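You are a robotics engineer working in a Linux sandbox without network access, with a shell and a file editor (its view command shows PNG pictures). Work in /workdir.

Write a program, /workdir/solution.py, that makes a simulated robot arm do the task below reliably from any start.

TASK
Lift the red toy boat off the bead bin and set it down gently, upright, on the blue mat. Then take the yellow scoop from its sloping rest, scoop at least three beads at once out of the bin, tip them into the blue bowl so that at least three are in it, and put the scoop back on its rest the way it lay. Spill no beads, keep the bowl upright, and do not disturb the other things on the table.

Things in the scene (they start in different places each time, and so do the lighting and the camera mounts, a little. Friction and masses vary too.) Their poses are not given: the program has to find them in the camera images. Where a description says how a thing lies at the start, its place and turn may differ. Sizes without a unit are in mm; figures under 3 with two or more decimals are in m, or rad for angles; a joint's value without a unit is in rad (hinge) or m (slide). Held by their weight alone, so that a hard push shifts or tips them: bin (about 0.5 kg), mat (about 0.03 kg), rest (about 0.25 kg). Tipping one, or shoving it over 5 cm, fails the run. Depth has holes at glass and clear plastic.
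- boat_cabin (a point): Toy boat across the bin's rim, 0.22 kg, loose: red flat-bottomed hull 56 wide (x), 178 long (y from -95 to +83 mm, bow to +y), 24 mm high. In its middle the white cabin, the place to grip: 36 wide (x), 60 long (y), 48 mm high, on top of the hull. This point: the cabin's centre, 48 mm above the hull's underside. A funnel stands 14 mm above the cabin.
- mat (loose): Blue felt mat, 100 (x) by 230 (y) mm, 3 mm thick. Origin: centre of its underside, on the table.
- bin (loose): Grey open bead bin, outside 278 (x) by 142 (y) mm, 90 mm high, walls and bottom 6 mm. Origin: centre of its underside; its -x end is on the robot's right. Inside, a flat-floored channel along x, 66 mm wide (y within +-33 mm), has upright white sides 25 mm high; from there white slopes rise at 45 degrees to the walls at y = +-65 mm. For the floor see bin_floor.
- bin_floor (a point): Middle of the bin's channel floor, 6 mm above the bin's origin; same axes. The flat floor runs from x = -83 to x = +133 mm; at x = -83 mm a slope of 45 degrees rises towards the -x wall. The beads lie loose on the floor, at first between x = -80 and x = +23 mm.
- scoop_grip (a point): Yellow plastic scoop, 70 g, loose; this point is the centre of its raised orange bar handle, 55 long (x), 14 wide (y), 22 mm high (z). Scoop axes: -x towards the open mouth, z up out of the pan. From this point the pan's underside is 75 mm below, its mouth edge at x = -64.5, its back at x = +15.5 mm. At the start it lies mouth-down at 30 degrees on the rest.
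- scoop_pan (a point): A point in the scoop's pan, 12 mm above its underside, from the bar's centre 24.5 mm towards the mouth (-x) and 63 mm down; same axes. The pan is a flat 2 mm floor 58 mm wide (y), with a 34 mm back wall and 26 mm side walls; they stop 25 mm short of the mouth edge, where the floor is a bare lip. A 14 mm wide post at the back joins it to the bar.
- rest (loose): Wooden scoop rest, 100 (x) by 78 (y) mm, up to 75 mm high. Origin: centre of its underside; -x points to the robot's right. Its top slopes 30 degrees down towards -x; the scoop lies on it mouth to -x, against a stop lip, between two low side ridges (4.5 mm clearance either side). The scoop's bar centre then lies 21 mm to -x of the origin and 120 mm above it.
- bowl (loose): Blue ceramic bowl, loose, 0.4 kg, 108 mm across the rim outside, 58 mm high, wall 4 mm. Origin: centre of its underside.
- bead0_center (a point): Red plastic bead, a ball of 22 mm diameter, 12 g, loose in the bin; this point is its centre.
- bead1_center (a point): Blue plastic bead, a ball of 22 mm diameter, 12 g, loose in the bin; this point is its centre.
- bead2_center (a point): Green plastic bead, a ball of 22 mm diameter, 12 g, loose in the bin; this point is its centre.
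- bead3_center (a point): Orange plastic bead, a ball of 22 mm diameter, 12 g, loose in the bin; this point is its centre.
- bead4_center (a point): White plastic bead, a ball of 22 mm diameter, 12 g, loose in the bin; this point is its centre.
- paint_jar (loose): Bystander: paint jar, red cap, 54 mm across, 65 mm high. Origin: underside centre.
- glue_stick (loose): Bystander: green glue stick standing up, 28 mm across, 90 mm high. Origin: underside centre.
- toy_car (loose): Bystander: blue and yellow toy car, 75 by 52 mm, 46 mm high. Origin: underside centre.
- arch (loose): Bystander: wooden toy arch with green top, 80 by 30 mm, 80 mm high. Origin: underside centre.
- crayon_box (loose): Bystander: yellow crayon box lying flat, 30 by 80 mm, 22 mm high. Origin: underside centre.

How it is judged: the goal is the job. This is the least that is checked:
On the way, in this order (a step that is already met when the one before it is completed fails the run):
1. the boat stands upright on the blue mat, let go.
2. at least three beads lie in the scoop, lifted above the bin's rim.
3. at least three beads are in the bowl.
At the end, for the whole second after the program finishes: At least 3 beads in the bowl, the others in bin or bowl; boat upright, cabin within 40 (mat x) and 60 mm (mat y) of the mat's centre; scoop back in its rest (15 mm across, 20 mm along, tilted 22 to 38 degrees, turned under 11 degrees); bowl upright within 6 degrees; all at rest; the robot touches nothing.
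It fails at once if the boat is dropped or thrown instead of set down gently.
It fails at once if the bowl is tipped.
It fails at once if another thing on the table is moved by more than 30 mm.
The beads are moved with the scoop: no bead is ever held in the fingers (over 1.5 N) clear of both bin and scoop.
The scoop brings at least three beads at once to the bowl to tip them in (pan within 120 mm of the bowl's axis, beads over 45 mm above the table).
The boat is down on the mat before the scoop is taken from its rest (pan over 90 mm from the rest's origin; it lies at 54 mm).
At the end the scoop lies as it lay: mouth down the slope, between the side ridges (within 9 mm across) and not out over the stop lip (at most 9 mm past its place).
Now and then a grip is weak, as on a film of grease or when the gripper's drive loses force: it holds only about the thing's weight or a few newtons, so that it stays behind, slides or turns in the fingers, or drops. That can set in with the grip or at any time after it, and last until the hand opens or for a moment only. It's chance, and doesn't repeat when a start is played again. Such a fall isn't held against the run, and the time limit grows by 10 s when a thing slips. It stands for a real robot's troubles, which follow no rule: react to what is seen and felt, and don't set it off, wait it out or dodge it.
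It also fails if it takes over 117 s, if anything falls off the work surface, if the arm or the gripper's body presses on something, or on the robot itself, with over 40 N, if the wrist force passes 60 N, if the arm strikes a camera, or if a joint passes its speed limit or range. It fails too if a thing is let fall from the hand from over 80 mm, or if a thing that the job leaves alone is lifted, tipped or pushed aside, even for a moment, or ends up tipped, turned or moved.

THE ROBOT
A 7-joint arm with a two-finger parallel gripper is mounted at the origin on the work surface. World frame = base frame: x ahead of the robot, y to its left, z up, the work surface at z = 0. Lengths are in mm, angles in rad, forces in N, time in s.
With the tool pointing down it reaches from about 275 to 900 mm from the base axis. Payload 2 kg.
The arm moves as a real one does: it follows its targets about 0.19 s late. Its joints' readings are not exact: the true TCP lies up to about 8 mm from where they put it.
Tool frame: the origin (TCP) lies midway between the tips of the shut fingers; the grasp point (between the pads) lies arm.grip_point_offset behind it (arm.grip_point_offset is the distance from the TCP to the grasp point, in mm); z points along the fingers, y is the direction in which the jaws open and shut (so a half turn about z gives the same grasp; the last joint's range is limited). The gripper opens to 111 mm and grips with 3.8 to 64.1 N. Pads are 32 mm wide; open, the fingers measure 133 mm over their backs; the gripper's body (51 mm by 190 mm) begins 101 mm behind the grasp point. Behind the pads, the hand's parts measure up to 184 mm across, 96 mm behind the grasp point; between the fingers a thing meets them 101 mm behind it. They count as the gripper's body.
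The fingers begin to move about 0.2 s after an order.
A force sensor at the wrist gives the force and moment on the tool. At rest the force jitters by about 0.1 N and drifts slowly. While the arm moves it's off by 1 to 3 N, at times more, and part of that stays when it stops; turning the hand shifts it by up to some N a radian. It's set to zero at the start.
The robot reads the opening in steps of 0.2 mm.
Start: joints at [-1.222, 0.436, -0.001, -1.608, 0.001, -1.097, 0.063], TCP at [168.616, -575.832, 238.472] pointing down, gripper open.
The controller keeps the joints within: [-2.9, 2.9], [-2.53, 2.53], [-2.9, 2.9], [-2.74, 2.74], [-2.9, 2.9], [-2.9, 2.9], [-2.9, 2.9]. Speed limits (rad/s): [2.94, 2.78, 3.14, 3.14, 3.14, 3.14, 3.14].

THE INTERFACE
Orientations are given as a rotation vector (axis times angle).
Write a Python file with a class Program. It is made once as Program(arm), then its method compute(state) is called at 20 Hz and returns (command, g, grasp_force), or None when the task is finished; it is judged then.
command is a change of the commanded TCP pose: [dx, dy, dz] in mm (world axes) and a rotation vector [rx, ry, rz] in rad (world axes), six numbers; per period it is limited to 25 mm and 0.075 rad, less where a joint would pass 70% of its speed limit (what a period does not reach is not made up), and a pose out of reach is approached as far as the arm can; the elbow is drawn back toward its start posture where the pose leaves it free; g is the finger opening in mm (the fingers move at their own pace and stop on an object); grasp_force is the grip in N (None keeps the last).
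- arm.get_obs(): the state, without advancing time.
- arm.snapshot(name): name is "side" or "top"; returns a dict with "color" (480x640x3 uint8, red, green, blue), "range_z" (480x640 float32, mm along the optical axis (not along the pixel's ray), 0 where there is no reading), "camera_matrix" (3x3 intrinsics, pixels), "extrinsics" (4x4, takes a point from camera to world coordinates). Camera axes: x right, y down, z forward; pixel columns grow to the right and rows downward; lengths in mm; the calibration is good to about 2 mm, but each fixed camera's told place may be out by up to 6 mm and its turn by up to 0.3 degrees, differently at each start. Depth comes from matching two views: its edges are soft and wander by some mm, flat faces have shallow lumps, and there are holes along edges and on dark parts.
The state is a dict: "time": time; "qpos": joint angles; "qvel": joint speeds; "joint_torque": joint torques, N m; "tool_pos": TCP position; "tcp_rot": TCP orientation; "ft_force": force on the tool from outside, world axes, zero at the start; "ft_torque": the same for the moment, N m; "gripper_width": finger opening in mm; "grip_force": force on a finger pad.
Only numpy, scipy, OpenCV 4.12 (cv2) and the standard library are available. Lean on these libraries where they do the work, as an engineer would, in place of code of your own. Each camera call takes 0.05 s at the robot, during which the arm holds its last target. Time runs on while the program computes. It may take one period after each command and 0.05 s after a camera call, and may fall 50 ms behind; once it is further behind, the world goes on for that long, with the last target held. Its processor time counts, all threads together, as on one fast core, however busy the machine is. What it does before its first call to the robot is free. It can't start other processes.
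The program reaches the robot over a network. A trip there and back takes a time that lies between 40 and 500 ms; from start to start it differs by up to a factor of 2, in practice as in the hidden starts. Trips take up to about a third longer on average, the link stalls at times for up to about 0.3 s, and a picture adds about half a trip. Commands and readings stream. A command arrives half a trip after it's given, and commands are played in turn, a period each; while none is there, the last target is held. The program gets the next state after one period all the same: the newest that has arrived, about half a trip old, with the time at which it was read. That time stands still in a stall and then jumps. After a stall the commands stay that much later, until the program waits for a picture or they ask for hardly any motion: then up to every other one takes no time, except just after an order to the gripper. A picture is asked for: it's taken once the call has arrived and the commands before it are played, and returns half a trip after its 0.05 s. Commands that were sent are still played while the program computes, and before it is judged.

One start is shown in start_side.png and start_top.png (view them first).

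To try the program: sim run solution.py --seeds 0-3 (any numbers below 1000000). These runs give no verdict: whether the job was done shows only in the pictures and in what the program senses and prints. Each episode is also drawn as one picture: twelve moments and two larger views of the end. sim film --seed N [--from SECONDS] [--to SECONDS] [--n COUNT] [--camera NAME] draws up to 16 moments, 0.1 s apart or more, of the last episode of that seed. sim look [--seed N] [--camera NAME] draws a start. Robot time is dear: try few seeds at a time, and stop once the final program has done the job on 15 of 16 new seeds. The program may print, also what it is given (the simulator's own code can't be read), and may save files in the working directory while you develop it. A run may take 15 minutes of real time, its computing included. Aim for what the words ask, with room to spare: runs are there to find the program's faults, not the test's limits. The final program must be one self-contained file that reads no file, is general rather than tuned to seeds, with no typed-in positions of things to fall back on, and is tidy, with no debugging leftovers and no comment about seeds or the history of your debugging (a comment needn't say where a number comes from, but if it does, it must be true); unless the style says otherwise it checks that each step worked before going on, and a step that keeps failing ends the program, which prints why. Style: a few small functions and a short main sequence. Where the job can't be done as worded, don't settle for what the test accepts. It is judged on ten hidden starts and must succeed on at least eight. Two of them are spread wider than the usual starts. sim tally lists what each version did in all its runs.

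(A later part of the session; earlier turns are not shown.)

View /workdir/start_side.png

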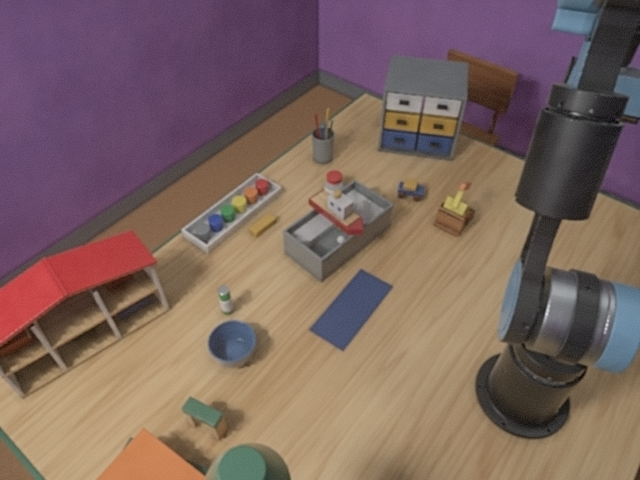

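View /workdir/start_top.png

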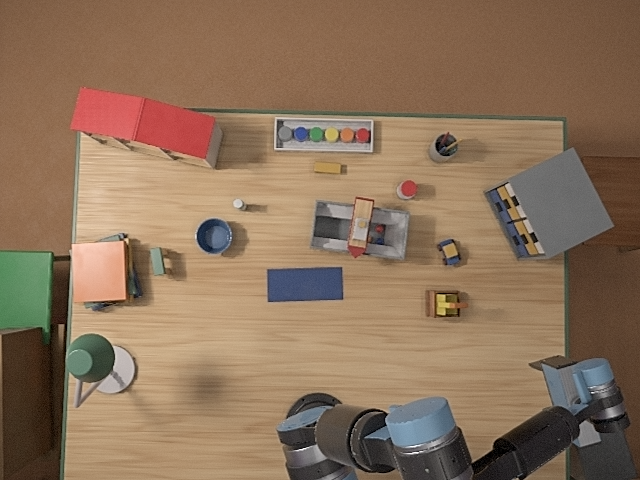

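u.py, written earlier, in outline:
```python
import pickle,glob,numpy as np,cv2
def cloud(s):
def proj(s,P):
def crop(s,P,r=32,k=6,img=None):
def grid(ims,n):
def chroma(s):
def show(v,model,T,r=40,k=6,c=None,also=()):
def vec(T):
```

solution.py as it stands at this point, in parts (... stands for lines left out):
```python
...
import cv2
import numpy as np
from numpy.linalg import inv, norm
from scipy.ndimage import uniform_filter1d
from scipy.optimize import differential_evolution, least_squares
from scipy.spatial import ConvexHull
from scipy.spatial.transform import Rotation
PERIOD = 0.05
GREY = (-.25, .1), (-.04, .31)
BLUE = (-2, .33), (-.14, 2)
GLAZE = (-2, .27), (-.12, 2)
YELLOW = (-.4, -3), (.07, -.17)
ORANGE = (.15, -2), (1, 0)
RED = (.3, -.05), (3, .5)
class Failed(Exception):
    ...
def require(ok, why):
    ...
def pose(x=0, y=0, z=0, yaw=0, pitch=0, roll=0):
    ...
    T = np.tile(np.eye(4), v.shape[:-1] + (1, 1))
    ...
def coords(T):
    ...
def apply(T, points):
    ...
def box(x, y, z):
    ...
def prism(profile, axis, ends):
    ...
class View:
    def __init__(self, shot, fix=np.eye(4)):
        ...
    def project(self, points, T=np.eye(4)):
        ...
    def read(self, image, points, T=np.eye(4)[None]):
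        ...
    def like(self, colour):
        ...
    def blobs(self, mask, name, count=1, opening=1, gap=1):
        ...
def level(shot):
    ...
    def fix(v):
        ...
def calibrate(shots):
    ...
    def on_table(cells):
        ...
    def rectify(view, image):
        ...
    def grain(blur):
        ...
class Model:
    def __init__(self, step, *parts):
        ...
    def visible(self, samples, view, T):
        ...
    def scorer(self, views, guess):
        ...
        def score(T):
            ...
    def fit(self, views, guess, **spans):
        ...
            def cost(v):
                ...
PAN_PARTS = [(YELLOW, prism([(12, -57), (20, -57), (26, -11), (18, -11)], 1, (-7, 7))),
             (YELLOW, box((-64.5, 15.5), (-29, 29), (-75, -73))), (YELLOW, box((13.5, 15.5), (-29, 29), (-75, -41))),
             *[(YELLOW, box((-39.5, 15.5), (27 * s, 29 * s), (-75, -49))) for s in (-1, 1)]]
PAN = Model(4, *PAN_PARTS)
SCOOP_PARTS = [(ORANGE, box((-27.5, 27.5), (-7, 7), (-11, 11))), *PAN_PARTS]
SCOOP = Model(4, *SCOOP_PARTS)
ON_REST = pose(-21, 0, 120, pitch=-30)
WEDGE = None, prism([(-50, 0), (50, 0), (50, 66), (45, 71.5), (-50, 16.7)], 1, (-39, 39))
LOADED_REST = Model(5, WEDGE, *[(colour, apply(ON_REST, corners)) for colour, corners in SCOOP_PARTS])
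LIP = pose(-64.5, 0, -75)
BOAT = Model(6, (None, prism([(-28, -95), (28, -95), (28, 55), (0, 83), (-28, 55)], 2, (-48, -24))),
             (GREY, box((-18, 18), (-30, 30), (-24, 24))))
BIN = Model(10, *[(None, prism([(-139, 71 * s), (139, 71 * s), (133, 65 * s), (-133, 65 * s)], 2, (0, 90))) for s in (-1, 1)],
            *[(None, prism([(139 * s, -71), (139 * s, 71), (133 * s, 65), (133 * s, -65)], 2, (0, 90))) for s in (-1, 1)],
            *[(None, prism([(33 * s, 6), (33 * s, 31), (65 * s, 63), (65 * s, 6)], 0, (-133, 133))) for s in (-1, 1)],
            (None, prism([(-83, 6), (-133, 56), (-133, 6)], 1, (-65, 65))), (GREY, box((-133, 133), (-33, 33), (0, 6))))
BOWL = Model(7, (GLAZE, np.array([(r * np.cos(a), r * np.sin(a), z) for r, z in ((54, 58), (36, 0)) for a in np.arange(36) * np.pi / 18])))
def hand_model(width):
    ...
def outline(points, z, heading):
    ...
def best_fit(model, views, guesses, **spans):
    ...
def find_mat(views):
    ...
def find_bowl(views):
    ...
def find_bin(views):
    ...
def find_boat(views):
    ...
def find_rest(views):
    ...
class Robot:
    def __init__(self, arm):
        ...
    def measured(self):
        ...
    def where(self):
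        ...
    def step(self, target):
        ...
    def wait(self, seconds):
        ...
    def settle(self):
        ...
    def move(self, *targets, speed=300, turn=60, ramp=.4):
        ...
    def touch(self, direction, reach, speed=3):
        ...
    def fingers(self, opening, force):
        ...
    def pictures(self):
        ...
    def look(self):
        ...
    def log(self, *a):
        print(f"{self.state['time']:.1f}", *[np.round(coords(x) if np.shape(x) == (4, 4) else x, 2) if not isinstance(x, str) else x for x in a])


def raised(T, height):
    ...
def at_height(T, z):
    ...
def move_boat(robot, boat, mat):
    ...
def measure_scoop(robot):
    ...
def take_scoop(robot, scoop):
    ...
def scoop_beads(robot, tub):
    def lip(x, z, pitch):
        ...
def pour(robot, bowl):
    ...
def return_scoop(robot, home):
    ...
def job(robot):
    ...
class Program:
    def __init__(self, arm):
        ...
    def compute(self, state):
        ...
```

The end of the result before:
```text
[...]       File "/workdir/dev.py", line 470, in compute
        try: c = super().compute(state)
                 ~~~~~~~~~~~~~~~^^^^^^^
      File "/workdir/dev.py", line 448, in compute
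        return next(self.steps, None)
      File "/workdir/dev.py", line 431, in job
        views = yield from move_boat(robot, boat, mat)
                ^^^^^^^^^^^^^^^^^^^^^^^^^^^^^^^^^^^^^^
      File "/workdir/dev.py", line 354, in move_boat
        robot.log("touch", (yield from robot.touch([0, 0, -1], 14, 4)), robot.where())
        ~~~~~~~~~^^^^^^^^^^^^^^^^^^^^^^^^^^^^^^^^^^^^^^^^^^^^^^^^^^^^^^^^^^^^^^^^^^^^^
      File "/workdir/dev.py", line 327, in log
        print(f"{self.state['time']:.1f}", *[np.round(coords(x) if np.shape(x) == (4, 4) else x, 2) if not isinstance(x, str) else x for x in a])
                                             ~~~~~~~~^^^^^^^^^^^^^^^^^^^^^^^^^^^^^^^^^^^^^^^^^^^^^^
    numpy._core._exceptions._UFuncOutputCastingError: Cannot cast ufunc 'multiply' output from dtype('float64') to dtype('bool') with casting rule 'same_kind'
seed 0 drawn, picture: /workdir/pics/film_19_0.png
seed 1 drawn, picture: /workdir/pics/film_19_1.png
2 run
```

```bash
cd /workdir; sed -i 's/else x, 2) if not/else np.float64(x), 2) if not/' solution.py; cat >> u.py <<'E'
def load(tag):
    import solution as S
    r=pickle.load(open(f'/workdir/data/r{tag}.pkl','rb'));sh=r['shots']
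    r['looks']=[(sh[i:i+2],list(map(S.View,sh[i:i+2],r['fixes']))) for i in range(0,len(sh),2)]
    return r
def trace(r,t0,t1,k=2,frame=np.eye(4)):
    import solution as S
    for l in r['log'][::k]:
        if t0<=l['time']<=t1: print(f"{l['time']:.2f}",S.coords(np.linalg.inv(frame)@l['where']),l['ft_force'],l['ft_torque'],round(l['gripper_width'],1),round(l['grip_force'],1))
E
python3 - <<'E'
from u import *
import solution as S
ims=[]
for t in (5965,5964):
    r=load(t);trace(r,7.5,24,4)
    sh,V=r['looks'][2];T=S.pose(*sh[0]['error'])@sh[0]['goal']@sh[0]['held']
    ims+=[show(s,v,S.BOAT,T,50,6) for s,v in zip(sh,V)]
cv2.imwrite('v.png',grid(ims,2))
E
```

View /workdir/v.png

```text
7.62 [633.35   4.05 172.36  -4.17  -0.04  -0.  ] [-1.12 -0.31  0.08] [-0.02  0.03  0.  ] 70.0 0.0
7.83 [631.49   2.65 152.51  -4.17  -0.01  -0.  ] [-0.89  0.31 -0.26] [-0.02  0.05  0.01] 70.0 0.0
8.02 [630.62   2.   143.25  -4.17  -0.    -0.  ] [-1.64 -1.21 -0.34] [-0.02  0.04  0.01] 70.0 0.0
8.22 [630.56   1.95 142.59  -4.17   0.     0.  ] [-1.66 -0.07  0.49] [-0.02  0.05  0.01] 70.0 0.0
8.40 [630.56   1.95 142.59  -4.17   0.     0.  ] [-1.35 -0.71  0.22] [-0.02  0.06  0.01] 70.0 0.0
8.62 [630.56   1.95 142.59  -4.17   0.     0.  ] [-1.05 -0.77 -0.18] [-0.03  0.04  0.01] 70.0 0.0
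8.80 [630.56   1.95 142.59  -4.17   0.     0.  ] [-1.01 -0.41 -0.08] [-0.02  0.05  0.01] 70.0 0.0
9.00 [630.56   1.95 142.59  -4.17   0.     0.  ] [-1.26 -0.55  0.08] [-0.03  0.05  0.01] 70.0 0.0
9.22 [630.56   1.95 142.59  -4.17   0.     0.  ] [-1.38 -0.72 -0.14] [-0.02  0.05  0.01] 70.0 0.0
9.42 [630.56   1.95 142.59  -4.17   0.     0.  ] [-1.23 -0.49 -0.07] [-0.03  0.05  0.  ] 70.0 0.0
9.62 [630.56   1.95 142.59  -4.17   0.     0.  ] [-1.1  -0.39  0.31] [-0.03  0.05  0.  ] 70.0 0.0
9.82 [630.56   1.95 142.59  -4.17   0.     0.  ] [-1.14 -0.7  -0.11] [-0.03  0.05  0.01] 70.0 0.0
10.00 [630.56   1.95 142.59  -4.17   0.     0.  ] [-1.2  -0.66  0.02] [-0.03  0.05  0.01] 65.2 0.0
10.22 [630.56   1.95 142.59  -4.17   0.     0.  ] [-1.08 -0.63  0.07] [-0.09  0.03  0.02] 35.9 15.0
10.42 [630.56   1.95 143.76  85.83   0.     0.  ] [-1.05 -0.67  0.31] [-0.09 -0.    0.02] 35.9 15.0
10.62 [630.56   1.95 150.42  85.83   0.     0.  ] [-0.71 -0.82 -1.13] [-0.07 -0.02  0.01] 35.9 15.0
10.81 [630.56   1.95 154.59  85.83   0.     0.  ] [-1.53 -1.02 -1.34] [-0.03  0.04  0.01] 35.9 15.0
11.00 [623.86   6.26 154.53  82.55   0.     0.  ] [-0.85 -0.5  -1.97] [-0.03  0.06  0.  ] 35.9 15.0
11.20 [606.43  17.45 154.38  74.02   0.     0.  ] [-1.43 -0.2  -1.73] [-0.09  0.01  0.03] 35.9 15.0
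11.42 [582.3   32.96 154.18  62.2    0.     0.  ] [ 0.04 -2.68 -0.85] [-0.25 -0.17  0.05] 35.9 15.0
11.60 [558.17  48.46 153.97  50.38   0.     0.  ] [-0.65 -1.2   0.75] [-0.24 -0.14  0.05] 35.9 15.0
11.81 [534.03  63.96 153.77  38.57   0.     0.  ] [-1.16 -1.6   1.27] [-0.24 -0.06  0.03] 35.9 15.0
12.02 [509.9   79.46 153.56  26.75   0.     0.  ] [-0.3  -1.58 -1.97] [-0.04 -0.07 -0.01] 35.9 15.0
12.20 [485.77  94.96 153.36  14.93   0.     0.  ] [ 0.08 -1.41  0.52] [ 0.   -0.06 -0.  ] 35.9 15.0
12.41 [462.31 110.03 152.35   3.44   0.     0.  ] [-1.62  1.35 -2.5 ] [ 0.02  0.05 -0.  ] 35.9 15.0
12.62 [447.56 119.51 140.95  -3.78   0.     0.  ] [-0.4   0.36 -1.84] [ 0.02  0.03 -0.  ] 35.9 15.0
12.82 [443.54 122.09 116.75  -5.75   0.     0.  ] [-0.43  0.03 -1.99] [ 0.04  0.04 -0.01] 35.9 15.0
13.03 [443.54 122.09  88.56  -5.75   0.     0.  ] [ 0.35 -0.9  -1.79] [ 0.1   0.06 -0.01] 35.9 15.0
13.19 [443.54 122.09  70.83  -5.75   0.     0.  ] [ 0.27  0.6  -1.24] [0.04 0.01 0.  ] 35.9 15.0
13.41 [443.54 122.09  66.    -5.75   0.     0.  ] [ 0.99  0.29 -2.7 ] [0.03 0.   0.  ] 35.9 15.0
13.61 [443.54 122.09  66.    -5.75   0.     0.  ] [ 0.11 -1.23  0.24] [-0.17  0.01  0.  ] 35.9 15.0
13.80 [443.54 122.09  66.    -5.75   0.     0.  ] [-2.77 -1.26 18.54] [-0.14  0.79  0.07] 35.9 15.0
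14.02 [443.54 122.09  66.    -5.75   0.     0.  ] [-2.4  -0.49 18.7 ] [-0.1   0.72  0.05] 35.9 15.0
14.20 [443.54 122.09  66.    -5.75   0.     0.  ] [-2.06 -0.49 17.67] [-0.13  0.73  0.05] 35.9 15.0
14.42 [443.54 122.09  66.    -5.75   0.     0.  ] [-2.16 -0.29 17.89] [-0.14  0.73  0.05] 35.9 15.0
14.62 [443.54 122.09  66.    -5.75   0.     0.  ] [-2.14 -0.66 17.62] [-0.15  0.73  0.05] 35.9 15.0
14.81 [443.54 122.09  66.    -5.75   0.     0.  ] [-1.95 -0.59 17.42] [-0.15  0.72  0.06] 35.9 15.0
15.03 [443.54 122.09  66.    -5.75   0.     0.  ] [-2.24 -0.79 17.33] [-0.15  0.72  0.06] 35.9 15.0
15.22 [443.54 122.09  66.    -5.75   0.     0.  ] [-2.09 -0.7  17.01] [-0.16  0.72  0.06] 35.9 15.0
15.39 [444.92 123.03  66.08  -5.8    0.03   0.01] [-2.19 -0.74 17.  ] [-0.16  0.71  0.06] 35.9 15.0
16.24 [444.48 122.73  62.55  -5.78   0.02   0.01] [-2.26 -0.83 16.93] [-0.17  0.71  0.06] 35.9 15.0
16.40 [443.85 122.3   57.52  -5.76   0.01   0.  ] [-3.06 -0.96 19.23] [-0.16  0.83  0.05] 35.9 15.0
16.63 [443.54 122.09  55.    -5.75   0.     0.  ] [-2.38  0.12 18.29] [0.04 0.81 0.04] 36.1 15.0
16.84 [443.54 122.09  55.    -5.75   0.     0.  ] [-1.11  0.55 18.34] [0.14 0.64 0.02] 36.1 15.0
17.03 [443.54 122.09  55.    -5.75   0.     0.  ] [-1.18  0.39 18.89] [0.19 0.49 0.01] 36.1 15.0
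17.24 [443.54 122.09  55.    -5.75   0.     0.  ] [-0.85  0.61 18.63] [0.17 0.48 0.01] 36.1 15.0
17.43 [443.54 122.09  54.6   -5.75   0.     0.  ] [-0.75  0.38 18.24] [0.18 0.42 0.  ] 36.1 15.0
17.64 [443.54 122.09  53.8   -5.75   0.     0.  ] [-0.4   0.53 18.18] [ 0.2   0.36 -0.  ] 36.1 15.0
17.85 [443.54 122.09  53.    -5.75   0.     0.  ] [-0.85  0.62 18.4 ] [0.15 0.41 0.01] 36.1 15.0
18.03 [443.54 122.09  52.2   -5.75   0.     0.  ] [-0.94  0.18 19.27] [0.12 0.44 0.  ] 36.1 15.0
18.25 [443.54 122.09  51.4   -5.75   0.     0.  ] [-1.5  -0.21 19.27] [0.06 0.51 0.01] 36.1 15.0
18.38 [443.54 122.09  50.6   -5.75   0.     0.  ] [-1.42 -0.01 19.5 ] [0.03 0.53 0.01] 36.1 15.0
18.62 [443.54 122.09  49.8   -5.75   0.     0.  ] [-1.33 -0.03 18.68] [0.03 0.52 0.01] 36.1 15.0
18.82 [443.54 122.09  49.    -5.75   0.     0.  ] [-1.18  0.16 18.34] [0.03 0.52 0.02] 36.1 15.0
19.04 [443.54 122.09  48.2   -5.75   0.     0.  ] [-1.26 -0.36 18.33] [0.03 0.51 0.01] 36.1 15.0
19.24 [443.54 122.09  47.4   -5.75   0.     0.  ] [-1.47  0.17 18.55] [0.03 0.51 0.02] 36.1 15.0
19.45 [443.54 122.09  46.6   -5.75   0.     0.  ] [-1.47  0.09 18.51] [0.03 0.52 0.01] 36.1 15.0
19.64 [443.54 122.09  45.8   -5.75   0.     0.  ] [-1.1  0.5 18.6] [0.04 0.52 0.01] 36.1 15.0
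19.82 [443.54 122.09  45.    -5.75   0.     0.  ] [-1.32 -0.04 18.41] [0.03 0.52 0.01] 36.1 15.0
20.03 [443.54 122.09  44.2   -5.75   0.     0.  ] [-1.04 -0.05 18.5 ] [0.04 0.51 0.01] 36.1 15.0
20.22 [443.54 122.09  43.4   -5.75   0.     0.  ] [-1.35  0.02 18.71] [0.03 0.51 0.01] 36.1 15.0
20.45 [443.54 122.09  42.6   -5.75   0.     0.  ] [-1.11 -0.   18.5 ] [0.02 0.51 0.02] 36.1 15.0
20.65 [443.54 122.09  41.8   -5.75   0.     0.  ] [-0.81 -0.09 18.35] [0.03 0.5  0.02] 36.1 15.0
20.84 [443.54 122.09  41.    -5.75   0.     0.  ] [-0.94 -0.22 18.59] [0.02 0.51 0.02] 36.1 15.0
7.53 [614.27  55.75 182.32   4.86  -0.05  -0.  ] [-0.11  0.85  0.04] [-0.01  0.01  0.02] 70.0 0.0
7.72 [614.88  53.78 160.82   4.86  -0.02  -0.  ] [0.6  0.67 0.85] [-0.    0.01  0.02] 70.0 0.0
7.93 [615.27  52.54 147.31   4.86  -0.    -0.  ] [0.18 0.25 1.04] [-0.01  0.    0.02] 70.0 0.0
8.09 [615.38  52.2  143.62   4.86   0.     0.  ] [-0.05  1.29 -0.07] [-0.01 -0.    0.02] 70.0 0.0
8.32 [615.38  52.2  143.62   4.86   0.     0.  ] [-0.13  1.3  -0.21] [-0.01 -0.    0.02] 70.0 0.0
8.53 [615.38  52.2  143.62   4.86   0.     0.  ] [ 0.13  1.13 -0.12] [0.   0.   0.02] 70.0 0.0
8.71 [615.38  52.2  143.62   4.86   0.     0.  ] [ 0.09  0.81 -0.01] [-0.01  0.    0.02] 70.0 0.0
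8.93 [615.38  52.2  143.62   4.86   0.     0.  ] [-0.2   1.06  0.15] [-0.   -0.    0.01] 70.0 0.0
9.13 [615.38  52.2  143.62   4.86   0.     0.  ] [0.05 1.1  0.1 ] [-0.01  0.    0.01] 70.0 0.0
9.31 [615.38  52.2  143.62   4.86   0.     0.  ] [0.16 1.16 0.13] [-0.   -0.    0.02] 70.0 0.0
9.53 [615.38  52.2  143.62   4.86   0.     0.  ] [0.02 0.86 0.1 ] [-0.   -0.    0.02] 70.0 0.0
9.69 [615.38  52.2  143.62   4.86   0.     0.  ] [0.34 1.17 0.18] [-0.    0.    0.02] 70.0 0.0
9.91 [615.38  52.2  143.62   4.86   0.     0.  ] [0.03 0.94 0.23] [-0.01  0.    0.02] 70.0 0.0
10.12 [615.38  52.2  143.62   4.86   0.     0.  ] [0.07 1.16 0.46] [-0.    0.01  0.02] 70.0 0.0
10.33 [615.38  52.2  143.62   4.86   0.     0.  ] [0.13 1.04 0.03] [-0.01 -0.    0.02] 47.8 0.0
10.53 [615.38  52.2  141.04  94.86   0.     0.  ] [-0.09  0.71  0.39] [-0.07  0.03  0.02] 36.1 14.9
10.73 [615.38  52.2  146.46  94.86   0.     0.  ] [0.42 0.71 0.21] [-0.12 -0.02 -0.  ] 35.9 15.0
10.93 [615.38  52.2  153.12  94.86   0.     0.  ] [ 0.65  0.9  -1.32] [-0.04 -0.04  0.02] 35.9 15.0
11.12 [614.75  51.9  155.61  94.53   0.     0.  ] [ 0.36  1.26 -2.  ] [0.   0.02 0.02] 35.9 15.0
11.31 [605.98  47.69 155.49  89.93   0.     0.  ] [-0.03  1.97 -1.16] [0.04 0.02 0.02] 35.9 15.0
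11.49 [587.2   38.65 155.21  80.07   0.     0.  ] [ 0.55  0.93 -1.88] [ 0.02 -0.01  0.03] 35.9 15.0
11.72 [564.65  27.81 154.88  68.24   0.     0.  ] [ 1.97 -0.08  1.32] [ 0.06 -0.26  0.07] 35.9 15.0
11.92 [542.11  16.98 154.56  56.41   0.     0.  ] [1.77 2.03 1.8 ] [ 0.06 -0.24  0.05] 35.9 15.0
12.12 [519.56   6.14 154.23  44.58   0.     0.  ] [ 2.71  1.47 -0.09] [ 0.07 -0.22  0.03] 35.9 15.0
12.32 [497.02  -4.7  153.9   32.75   0.     0.  ] [ 1.65  0.21 -0.32] [ 0.15 -0.23  0.01] 35.9 15.0
12.53 [474.47 -15.54 153.57  20.92   0.     0.  ] [0.18 0.94 1.5 ] [ 0.16 -0.2   0.02] 35.9 15.0
12.72 [452.56 -26.08 152.45   9.42   0.     0.  ] [-0.57 -1.18 -0.02] [ 0.03 -0.03  0.01] 35.9 15.0
12.93 [438.78 -32.7  140.97   2.19   0.     0.  ] [2.11 0.45 0.03] [0.   0.01 0.01] 35.9 15.0
13.12 [435.02 -34.51 116.75   0.22   0.     0.  ] [-0.26  1.72 -0.57] [-0.01  0.04 -0.  ] 35.9 15.0
13.32 [435.02 -34.51  88.56   0.22   0.     0.  ] [ 0.37  1.1  -1.96] [0.   0.05 0.  ] 35.9 15.0
13.52 [435.02 -34.51  70.83   0.22   0.     0.  ] [-0.23 -0.3  -1.96] [ 0.    0.03 -0.  ] 35.9 15.0
13.72 [435.02 -34.51  66.     0.22   0.     0.  ] [-0.   -0.42 -2.94] [ 0.    0.01 -0.  ] 35.9 15.0
13.90 [435.02 -34.51  66.     0.22   0.     0.  ] [ 0.29 -0.08 -1.79] [-0.04  0.01 -0.  ] 35.9 15.0
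14.12 [435.02 -34.51  66.     0.22   0.     0.  ] [-2.83 -0.3  20.95] [-0.12  0.79  0.04] 35.9 15.0
14.32 [435.02 -34.51  66.     0.22   0.     0.  ] [-2.94 -0.64 21.11] [-0.21  0.77  0.01] 35.9 15.0
14.50 [435.02 -34.51  66.     0.22   0.     0.  ] [-3.05 -0.78 20.12] [-0.25  0.8   0.  ] 35.9 15.0
14.72 [435.02 -34.51  66.     0.22   0.     0.  ] [-3.06 -1.02 20.16] [-0.26  0.8   0.  ] 35.9 15.0
14.92 [435.02 -34.51  66.     0.22   0.     0.  ] [-3.   -0.93 20.04] [-0.27  0.79  0.01] 35.9 15.0
15.12 [435.02 -34.51  66.     0.22   0.     0.  ] [-2.99 -1.13 20.03] [-0.28  0.79  0.01] 35.9 15.0
15.32 [435.02 -34.51  66.     0.22   0.     0.  ] [-2.8  -0.95 19.7 ] [-0.28  0.79  0.02] 35.9 15.0
15.53 [435.02 -34.51  66.     0.22   0.     0.  ] [-2.94 -1.14 19.46] [-0.28  0.78  0.02] 35.9 15.0
15.73 [436.57 -36.45  64.81   0.16   0.01  -0.01] [-2.77 -1.08 19.39] [-0.3   0.78  0.02] 35.9 15.0
16.55 [436.08 -35.83  61.69   0.18   0.01  -0.01] [-3.24 -1.02 19.28] [-0.3   0.78  0.02] 35.9 15.0
16.79 [435.37 -34.95  57.23   0.2    0.    -0.  ] [-3.56 -1.75 20.92] [-0.42  0.88  0.01] 35.9 15.0
16.98 [435.02 -34.51  55.     0.22   0.     0.  ] [-3.4  -2.31 21.14] [-0.48  0.86  0.  ] 36.1 15.1
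17.18 [435.02 -34.51  55.     0.22   0.     0.  ] [-1.86 -1.37 20.51] [-0.42  0.6  -0.02] 36.1 15.0
17.39 [435.02 -34.51  55.     0.22   0.     0.  ] [-1.17 -2.15 20.3 ] [-0.42  0.49 -0.02] 36.1 15.0
17.57 [435.02 -34.51  55.     0.22   0.     0.  ] [-1.29 -1.53 20.59] [-0.35  0.44 -0.02] 36.1 15.0
17.78 [435.02 -34.51  54.2    0.22   0.     0.  ] [-0.63 -0.9  20.68] [-0.28  0.36 -0.03] 36.1 15.0
17.97 [435.02 -34.51  53.4    0.22   0.     0.  ] [-0.54 -0.8  20.88] [-0.26  0.34 -0.03] 36.1 15.0
18.18 [435.02 -34.51  52.6    0.22   0.     0.  ] [-0.96 -0.92 21.06] [-0.24  0.38 -0.03] 36.1 15.0
18.38 [435.02 -34.51  51.8    0.22   0.     0.  ] [-1.24 -0.73 21.04] [-0.22  0.44 -0.02] 36.1 15.0
18.58 [435.02 -34.51  51.     0.22   0.     0.  ] [-1.52 -0.98 20.91] [-0.21  0.51 -0.02] 36.1 15.0
18.77 [435.02 -34.51  50.2    0.22   0.     0.  ] [-1.41 -0.48 21.01] [-0.17  0.53 -0.02] 36.1 15.0
18.98 [435.02 -34.51  49.4    0.22   0.     0.  ] [-1.5  -0.74 20.86] [-0.14  0.52 -0.01] 36.1 15.0
19.18 [435.02 -34.51  48.6    0.22   0.     0.  ] [-1.88 -0.99 20.87] [-0.11  0.53 -0.02] 36.1 15.0
19.38 [435.02 -34.51  47.8    0.22   0.     0.  ] [-1.24 -0.62 20.79] [-0.09  0.52 -0.01] 36.1 15.0
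19.59 [435.02 -34.51  47.     0.22   0.     0.  ] [-1.47 -0.82 20.73] [-0.08  0.52 -0.02] 36.1 15.0
19.78 [435.02 -34.51  46.2    0.22   0.     0.  ] [-1.46 -0.87 20.98] [-0.06  0.52 -0.02] 36.1 15.0
19.98 [435.02 -34.51  45.4    0.22   0.     0.  ] [-1.75 -0.55 20.71] [-0.06  0.52 -0.02] 36.1 15.0
20.19 [435.02 -34.51  44.6    0.22   0.     0.  ] [-1.79 -0.16 20.67] [-0.05  0.52 -0.01] 36.1 15.0
20.38 [435.02 -34.51  43.8    0.22   0.     0.  ] [-1.13 -0.29 20.9 ] [-0.04  0.52 -0.02] 36.1 15.0
20.58 [435.02 -34.51  43.     0.22   0.     0.  ] [-1.75 -0.57 20.78] [-0.04  0.52 -0.01] 36.1 15.0
20.77 [435.02 -34.51  42.2    0.22   0.     0.  ] [-1.46 -0.53 21.05] [-0.04  0.52 -0.01] 36.1 15.0
20.98 [435.02 -34.51  41.4    0.22   0.     0.  ] [-1.53 -0.35 20.93] [-0.04  0.52 -0.02] 36.1 15.0
```

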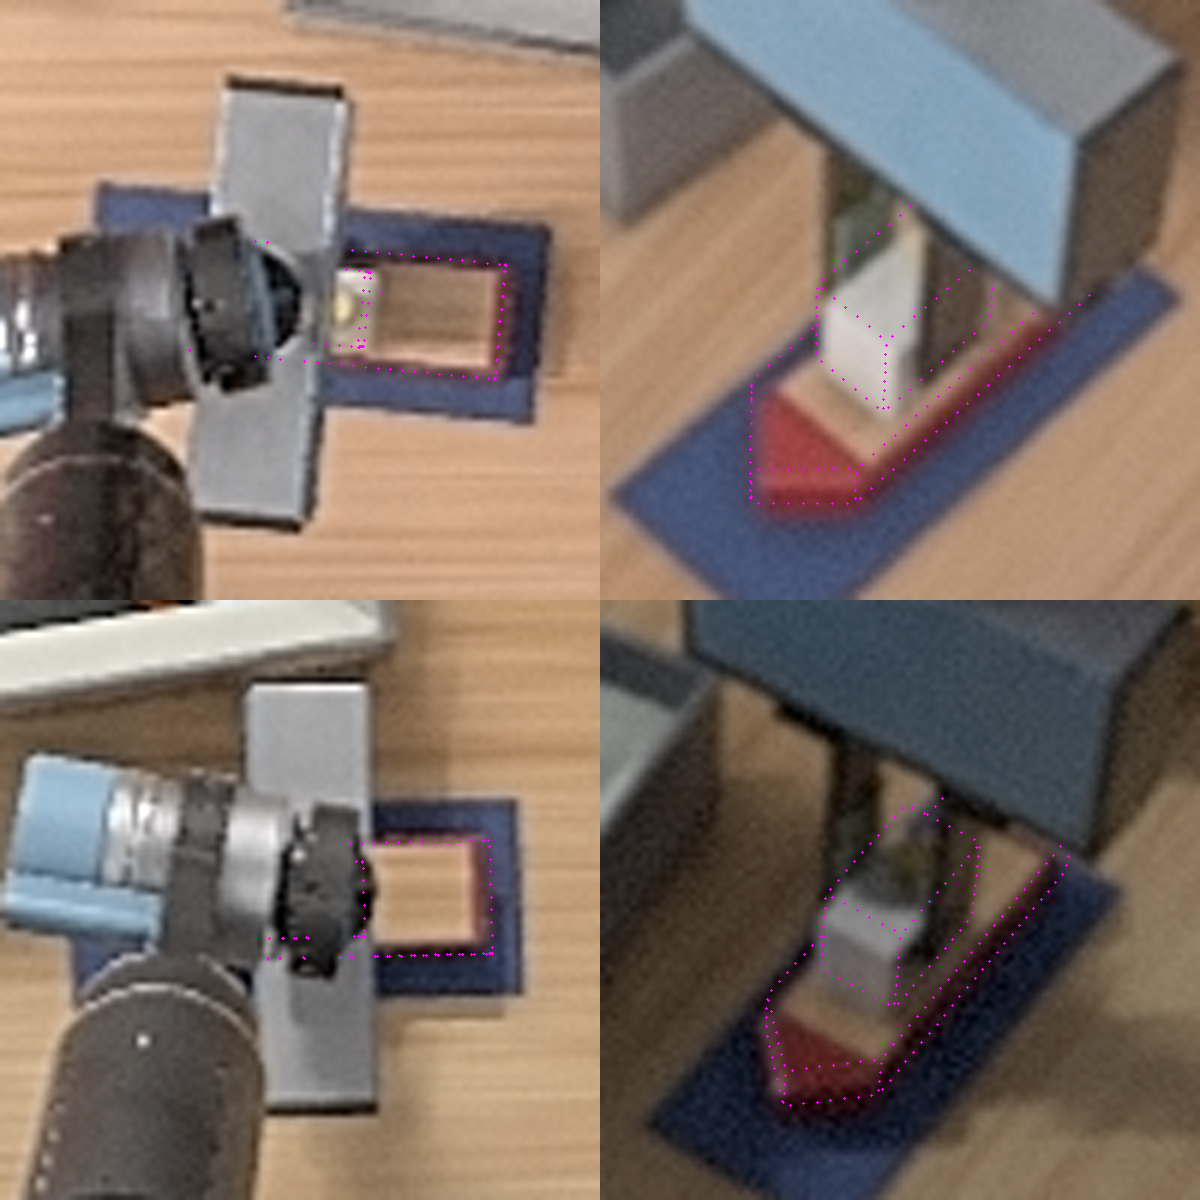

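```bash
cd /workdir; sim film --seed 1 --from 10 --to 22 --n 12; python3 - <<'E'
from u import *
import solution as S
r=load(5964)
for l in r['log'][::2]:
    if 10<l['time']<14.5: print(round(l['time'],2),l['where'][:3,3],l['tool_pos'],l['ft_force'],l['qpos'])
ims=[]
for t in (5965,5964):
    r=load(t)
    for k in (1,2):
        sh,V=r['looks'][k];T=S.pose(*r['looks'][2][0][0]['error'])@sh[0]['goal']
        ims+=[show(sh[1],V[1],S.hand_model(sh[1]['state']['gripper_width']),T,75,5,(0,0,60))]
cv2.imwrite('v.png',grid(ims,2))
E
```

View /workdir/v.png

```text
picture: /workdir/pics/part_0_1.png
10.03 [615.38  52.2  143.62] [617.43  45.64 131.49] [0.   1.01 0.09] [ 0.1   0.57  0.05 -1.68 -0.04 -0.89  0.08]
10.12 [615.38  52.2  143.62] [617.4   45.63 131.49] [0.07 1.16 0.46] [ 0.1   0.57  0.05 -1.68 -0.04 -0.89  0.08]
10.21 [615.38  52.2  143.62] [617.38  45.63 131.49] [0.03 1.14 0.33] [ 0.1   0.57  0.05 -1.68 -0.03 -0.89  0.08]
10.33 [615.38  52.2  143.62] [617.38  45.63 131.49] [0.13 1.04 0.03] [ 0.1   0.57  0.05 -1.68 -0.03 -0.89  0.08]
10.43 [615.38  52.2  143.62] [617.36  45.54 131.5 ] [0.63 0.78 0.47] [ 0.1   0.57  0.05 -1.68 -0.03 -0.89  0.08]
10.53 [615.38  52.2  141.04] [617.38  45.53 131.5 ] [-0.09  0.71  0.39] [ 0.1   0.57  0.04 -1.68 -0.03 -0.89  0.08]
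10.62 [615.38  52.2  143.12] [617.37  45.57 131.5 ] [0.62 0.95 0.12] [ 0.11  0.57  0.04 -1.68 -0.03 -0.89  0.08]
10.73 [615.38  52.2  146.46] [617.36  45.57 131.49] [0.42 0.71 0.21] [ 0.11  0.57  0.04 -1.68 -0.03 -0.89  0.07]
10.82 [615.38  52.2  149.79] [617.36  45.56 131.52] [ 0.33  0.83 -0.8 ] [ 0.11  0.57  0.04 -1.68 -0.03 -0.89  0.07]
10.93 [615.38  52.2  153.12] [617.08  45.68 131.74] [ 0.65  0.9  -1.32] [ 0.11  0.57  0.04 -1.68 -0.03 -0.9   0.07]
11.01 [615.38  52.2  155.21] [616.81  45.71 132.36] [ 0.21  0.81 -1.74] [ 0.11  0.57  0.04 -1.68 -0.03 -0.9   0.07]
11.12 [614.75  51.9  155.61] [616.7   45.69 135.31] [ 0.36  1.26 -2.  ] [ 0.11  0.57  0.04 -1.67 -0.02 -0.91  0.07]
11.23 [611.62  50.4  155.57] [617.11  45.7  139.64] [ 0.04  1.42 -1.15] [ 0.11  0.56  0.03 -1.67 -0.02 -0.91  0.07]
11.31 [605.98  47.69 155.49] [617.37  45.73 142.53] [-0.03  1.97 -1.16] [ 0.11  0.56  0.03 -1.67 -0.02 -0.92  0.07]
11.43 [597.84  43.77 155.37] [617.54  45.69 145.63] [ 0.03  0.96 -1.61] [ 0.11  0.55  0.03 -1.66 -0.02 -0.92  0.07]
11.49 [587.2   38.65 155.21] [617.34  45.52 146.21] [ 0.55  0.93 -1.88] [ 0.11  0.55  0.03 -1.66 -0.02 -0.92  0.07]
11.62 [575.92  33.23 155.05] [614.36  43.83 146.57] [1.17 1.02 0.7 ] [ 0.12  0.55  0.02 -1.67 -0.01 -0.92  0.1 ]
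11.72 [564.65  27.81 154.88] [609.87  41.51 146.54] [ 1.97 -0.08  1.32] [ 0.13  0.55  0.01 -1.68 -0.   -0.91  0.13]
11.82 [553.38  22.4  154.72] [601.76  37.67 146.53] [2.25 2.25 1.58] [ 0.14  0.54 -0.01 -1.7   0.01 -0.91  0.19]
11.92 [542.11  16.98 154.56] [592.87  33.37 146.47] [1.77 2.03 1.8 ] [ 0.15  0.53 -0.04 -1.72  0.02 -0.9   0.25]
12.03 [530.84  11.56 154.39] [580.09  27.25 146.42] [ 2.46  0.61 -0.09] [ 0.16  0.52 -0.07 -1.74  0.05 -0.88  0.34]
12.12 [519.56   6.14 154.23] [569.95  22.4  146.37] [ 2.71  1.47 -0.09] [ 0.18  0.51 -0.1  -1.76  0.06 -0.87  0.41]
12.23 [508.29   0.72 154.07] [557.9   16.7  146.28] [0.94 2.52 1.45] [ 0.19  0.5  -0.13 -1.79  0.08 -0.86  0.49]
12.32 [497.02  -4.7  153.9 ] [548.56  12.24 146.14] [ 1.65  0.21 -0.32] [ 0.2   0.49 -0.15 -1.81  0.09 -0.85  0.56]
12.43 [485.75 -10.12 153.74] [536.29   6.37 145.96] [0.91 0.06 1.86] [ 0.22  0.48 -0.18 -1.83  0.11 -0.84  0.65]
12.53 [474.47 -15.54 153.57] [524.93   0.98 145.75] [0.18 0.94 1.5 ] [ 0.23  0.47 -0.21 -1.86  0.13 -0.83  0.73]
12.63 [463.2  -20.96 153.41] [512.41  -4.91 145.45] [0.48 0.45 0.35] [ 0.24  0.46 -0.23 -1.88  0.14 -0.82  0.81]
12.72 [452.56 -26.08 152.45] [501.72  -9.97 145.15] [-0.57 -1.18 -0.02] [ 0.25  0.45 -0.26 -1.9   0.15 -0.81  0.89]
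12.83 [444.42 -29.99 148.3 ] [489.3  -15.86 144.86] [ 0.74  0.38 -1.57] [ 0.26  0.44 -0.28 -1.92  0.17 -0.8   0.97]
12.93 [438.78 -32.7  140.97] [478.99 -20.84 144.71] [2.11 0.45 0.03] [ 0.27  0.43 -0.31 -1.94  0.18 -0.79  1.05]
13.03 [435.65 -34.21 130.45] [466.9  -26.67 144.49] [-0.71  0.25 -0.4 ] [ 0.28  0.42 -0.33 -1.97  0.19 -0.78  1.13]
13.12 [435.02 -34.51 116.75] [458.38 -30.82 143.63] [-0.26  1.72 -0.57] [ 0.29  0.42 -0.35 -1.98  0.2  -0.77  1.19]
13.22 [435.02 -34.51 102.25] [449.95 -34.82 140.43] [ 1.63 -0.71 -0.12] [ 0.29  0.41 -0.36 -2.    0.21 -0.76  1.25]
13.32 [435.02 -34.51  88.56] [443.62 -37.39 134.12] [ 0.37  1.1  -1.96] [ 0.29  0.42 -0.37 -2.02  0.22 -0.74  1.29]
13.43 [435.02 -34.51  78.08] [440.24 -39.66 124.69] [-0.1  -0.93 -1.98] [ 0.28  0.43 -0.36 -2.04  0.23 -0.71  1.32]
13.52 [435.02 -34.51  70.83] [438.65 -40.51 112.63] [-0.23 -0.3  -1.96] [ 0.27  0.44 -0.35 -2.05  0.24 -0.68  1.32]
13.62 [435.02 -34.51  66.81] [437.84 -40.92  98.28] [-0.64 -0.57 -2.13] [ 0.25  0.47 -0.33 -2.07  0.25 -0.64  1.32]
13.72 [435.02 -34.51  66.  ] [437.22 -41.29  83.56] [-0.   -0.42 -2.94] [ 0.23  0.49 -0.31 -2.08  0.25 -0.61  1.31]
13.83 [435.02 -34.51  66.  ] [436.85 -41.46  71.62] [ 0.91 -0.47 -3.29] [ 0.22  0.51 -0.29 -2.09  0.26 -0.58  1.31]
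13.9 [435.02 -34.51  66.  ] [436.76 -41.43  66.07] [ 0.29 -0.08 -1.79] [ 0.21  0.51 -0.28 -2.1   0.26 -0.56  1.31]
14.02 [435.02 -34.51  66.  ] [437.46 -41.81  60.62] [-2.58 -0.85 20.58] [ 0.2   0.52 -0.27 -2.1   0.26 -0.55  1.31]
14.12 [435.02 -34.51  66.  ] [437.45 -41.74  59.13] [-2.83 -0.3  20.95] [ 0.19  0.52 -0.27 -2.1   0.26 -0.54  1.31]
14.22 [435.02 -34.51  66.  ] [437.43 -41.7   58.25] [-2.88 -0.6  21.28] [ 0.19  0.52 -0.26 -2.11  0.25 -0.54  1.32]
14.32 [435.02 -34.51  66.  ] [437.44 -41.67  57.86] [-2.94 -0.64 21.11] [ 0.19  0.52 -0.25 -2.11  0.25 -0.54  1.32]
14.43 [435.02 -34.51  66.  ] [437.41 -41.68  57.81] [-2.8  -0.97 20.4 ] [ 0.18  0.52 -0.25 -2.11  0.24 -0.54  1.33]
```

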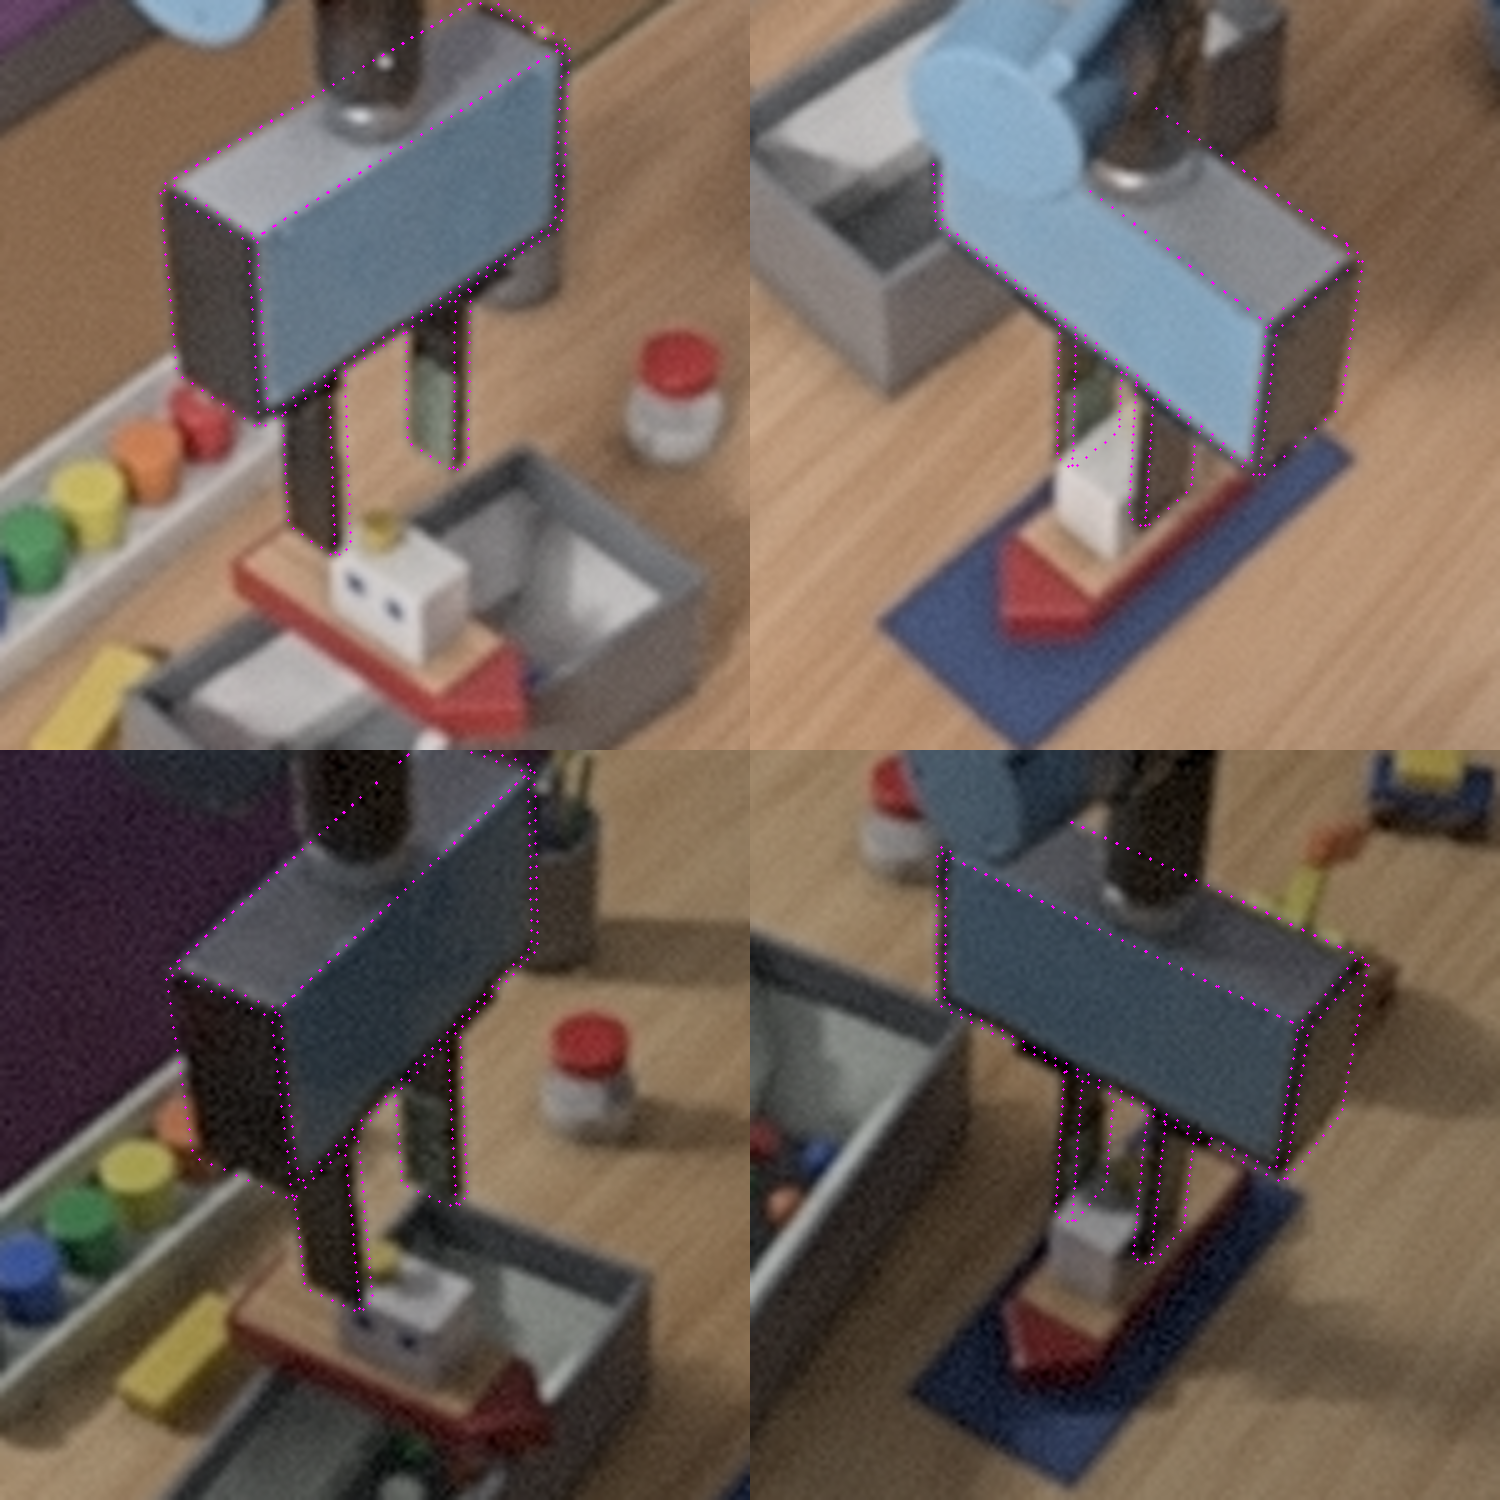

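View /workdir/pics/part_0_1.png

```bash
cd /workdir; sim film --seed 1 --from 10 --to 14.2 --n 16 --camera side;  sim film --seed 1 --camera foo; sim tally
```

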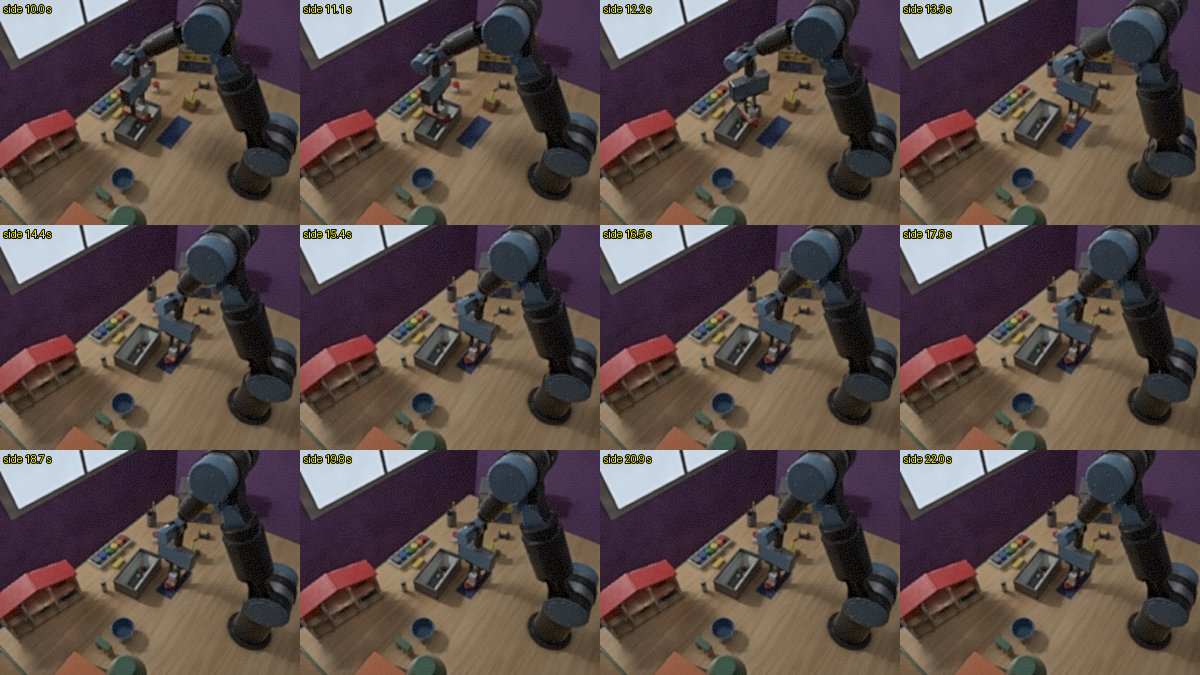

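```text
picture: /workdir/pics/part_1_1.png
version 1, grab.py: 2 runs, on seeds 0-1; peak wrist force 0 N, highest fall 0 mm, largest shift of a thing to be left alone 0 mm
version 2, grab.py: 14 runs, on seeds 2-15; peak wrist force 0 N, highest fall 0 mm, largest shift of a thing to be left alone 0 mm
version 3, probe.py: 1 runs, on seeds 1; peak wrist force 59 N, highest fall 0 mm, largest shift of a thing to be left alone 0 mm
version 4, dev.py: 2 runs, on seeds 0-1; peak wrist force 22 N, highest fall 0 mm, largest shift of a thing to be left alone 0 mm
The program as it stands hasn't run.
refused: cameras: side, top
```

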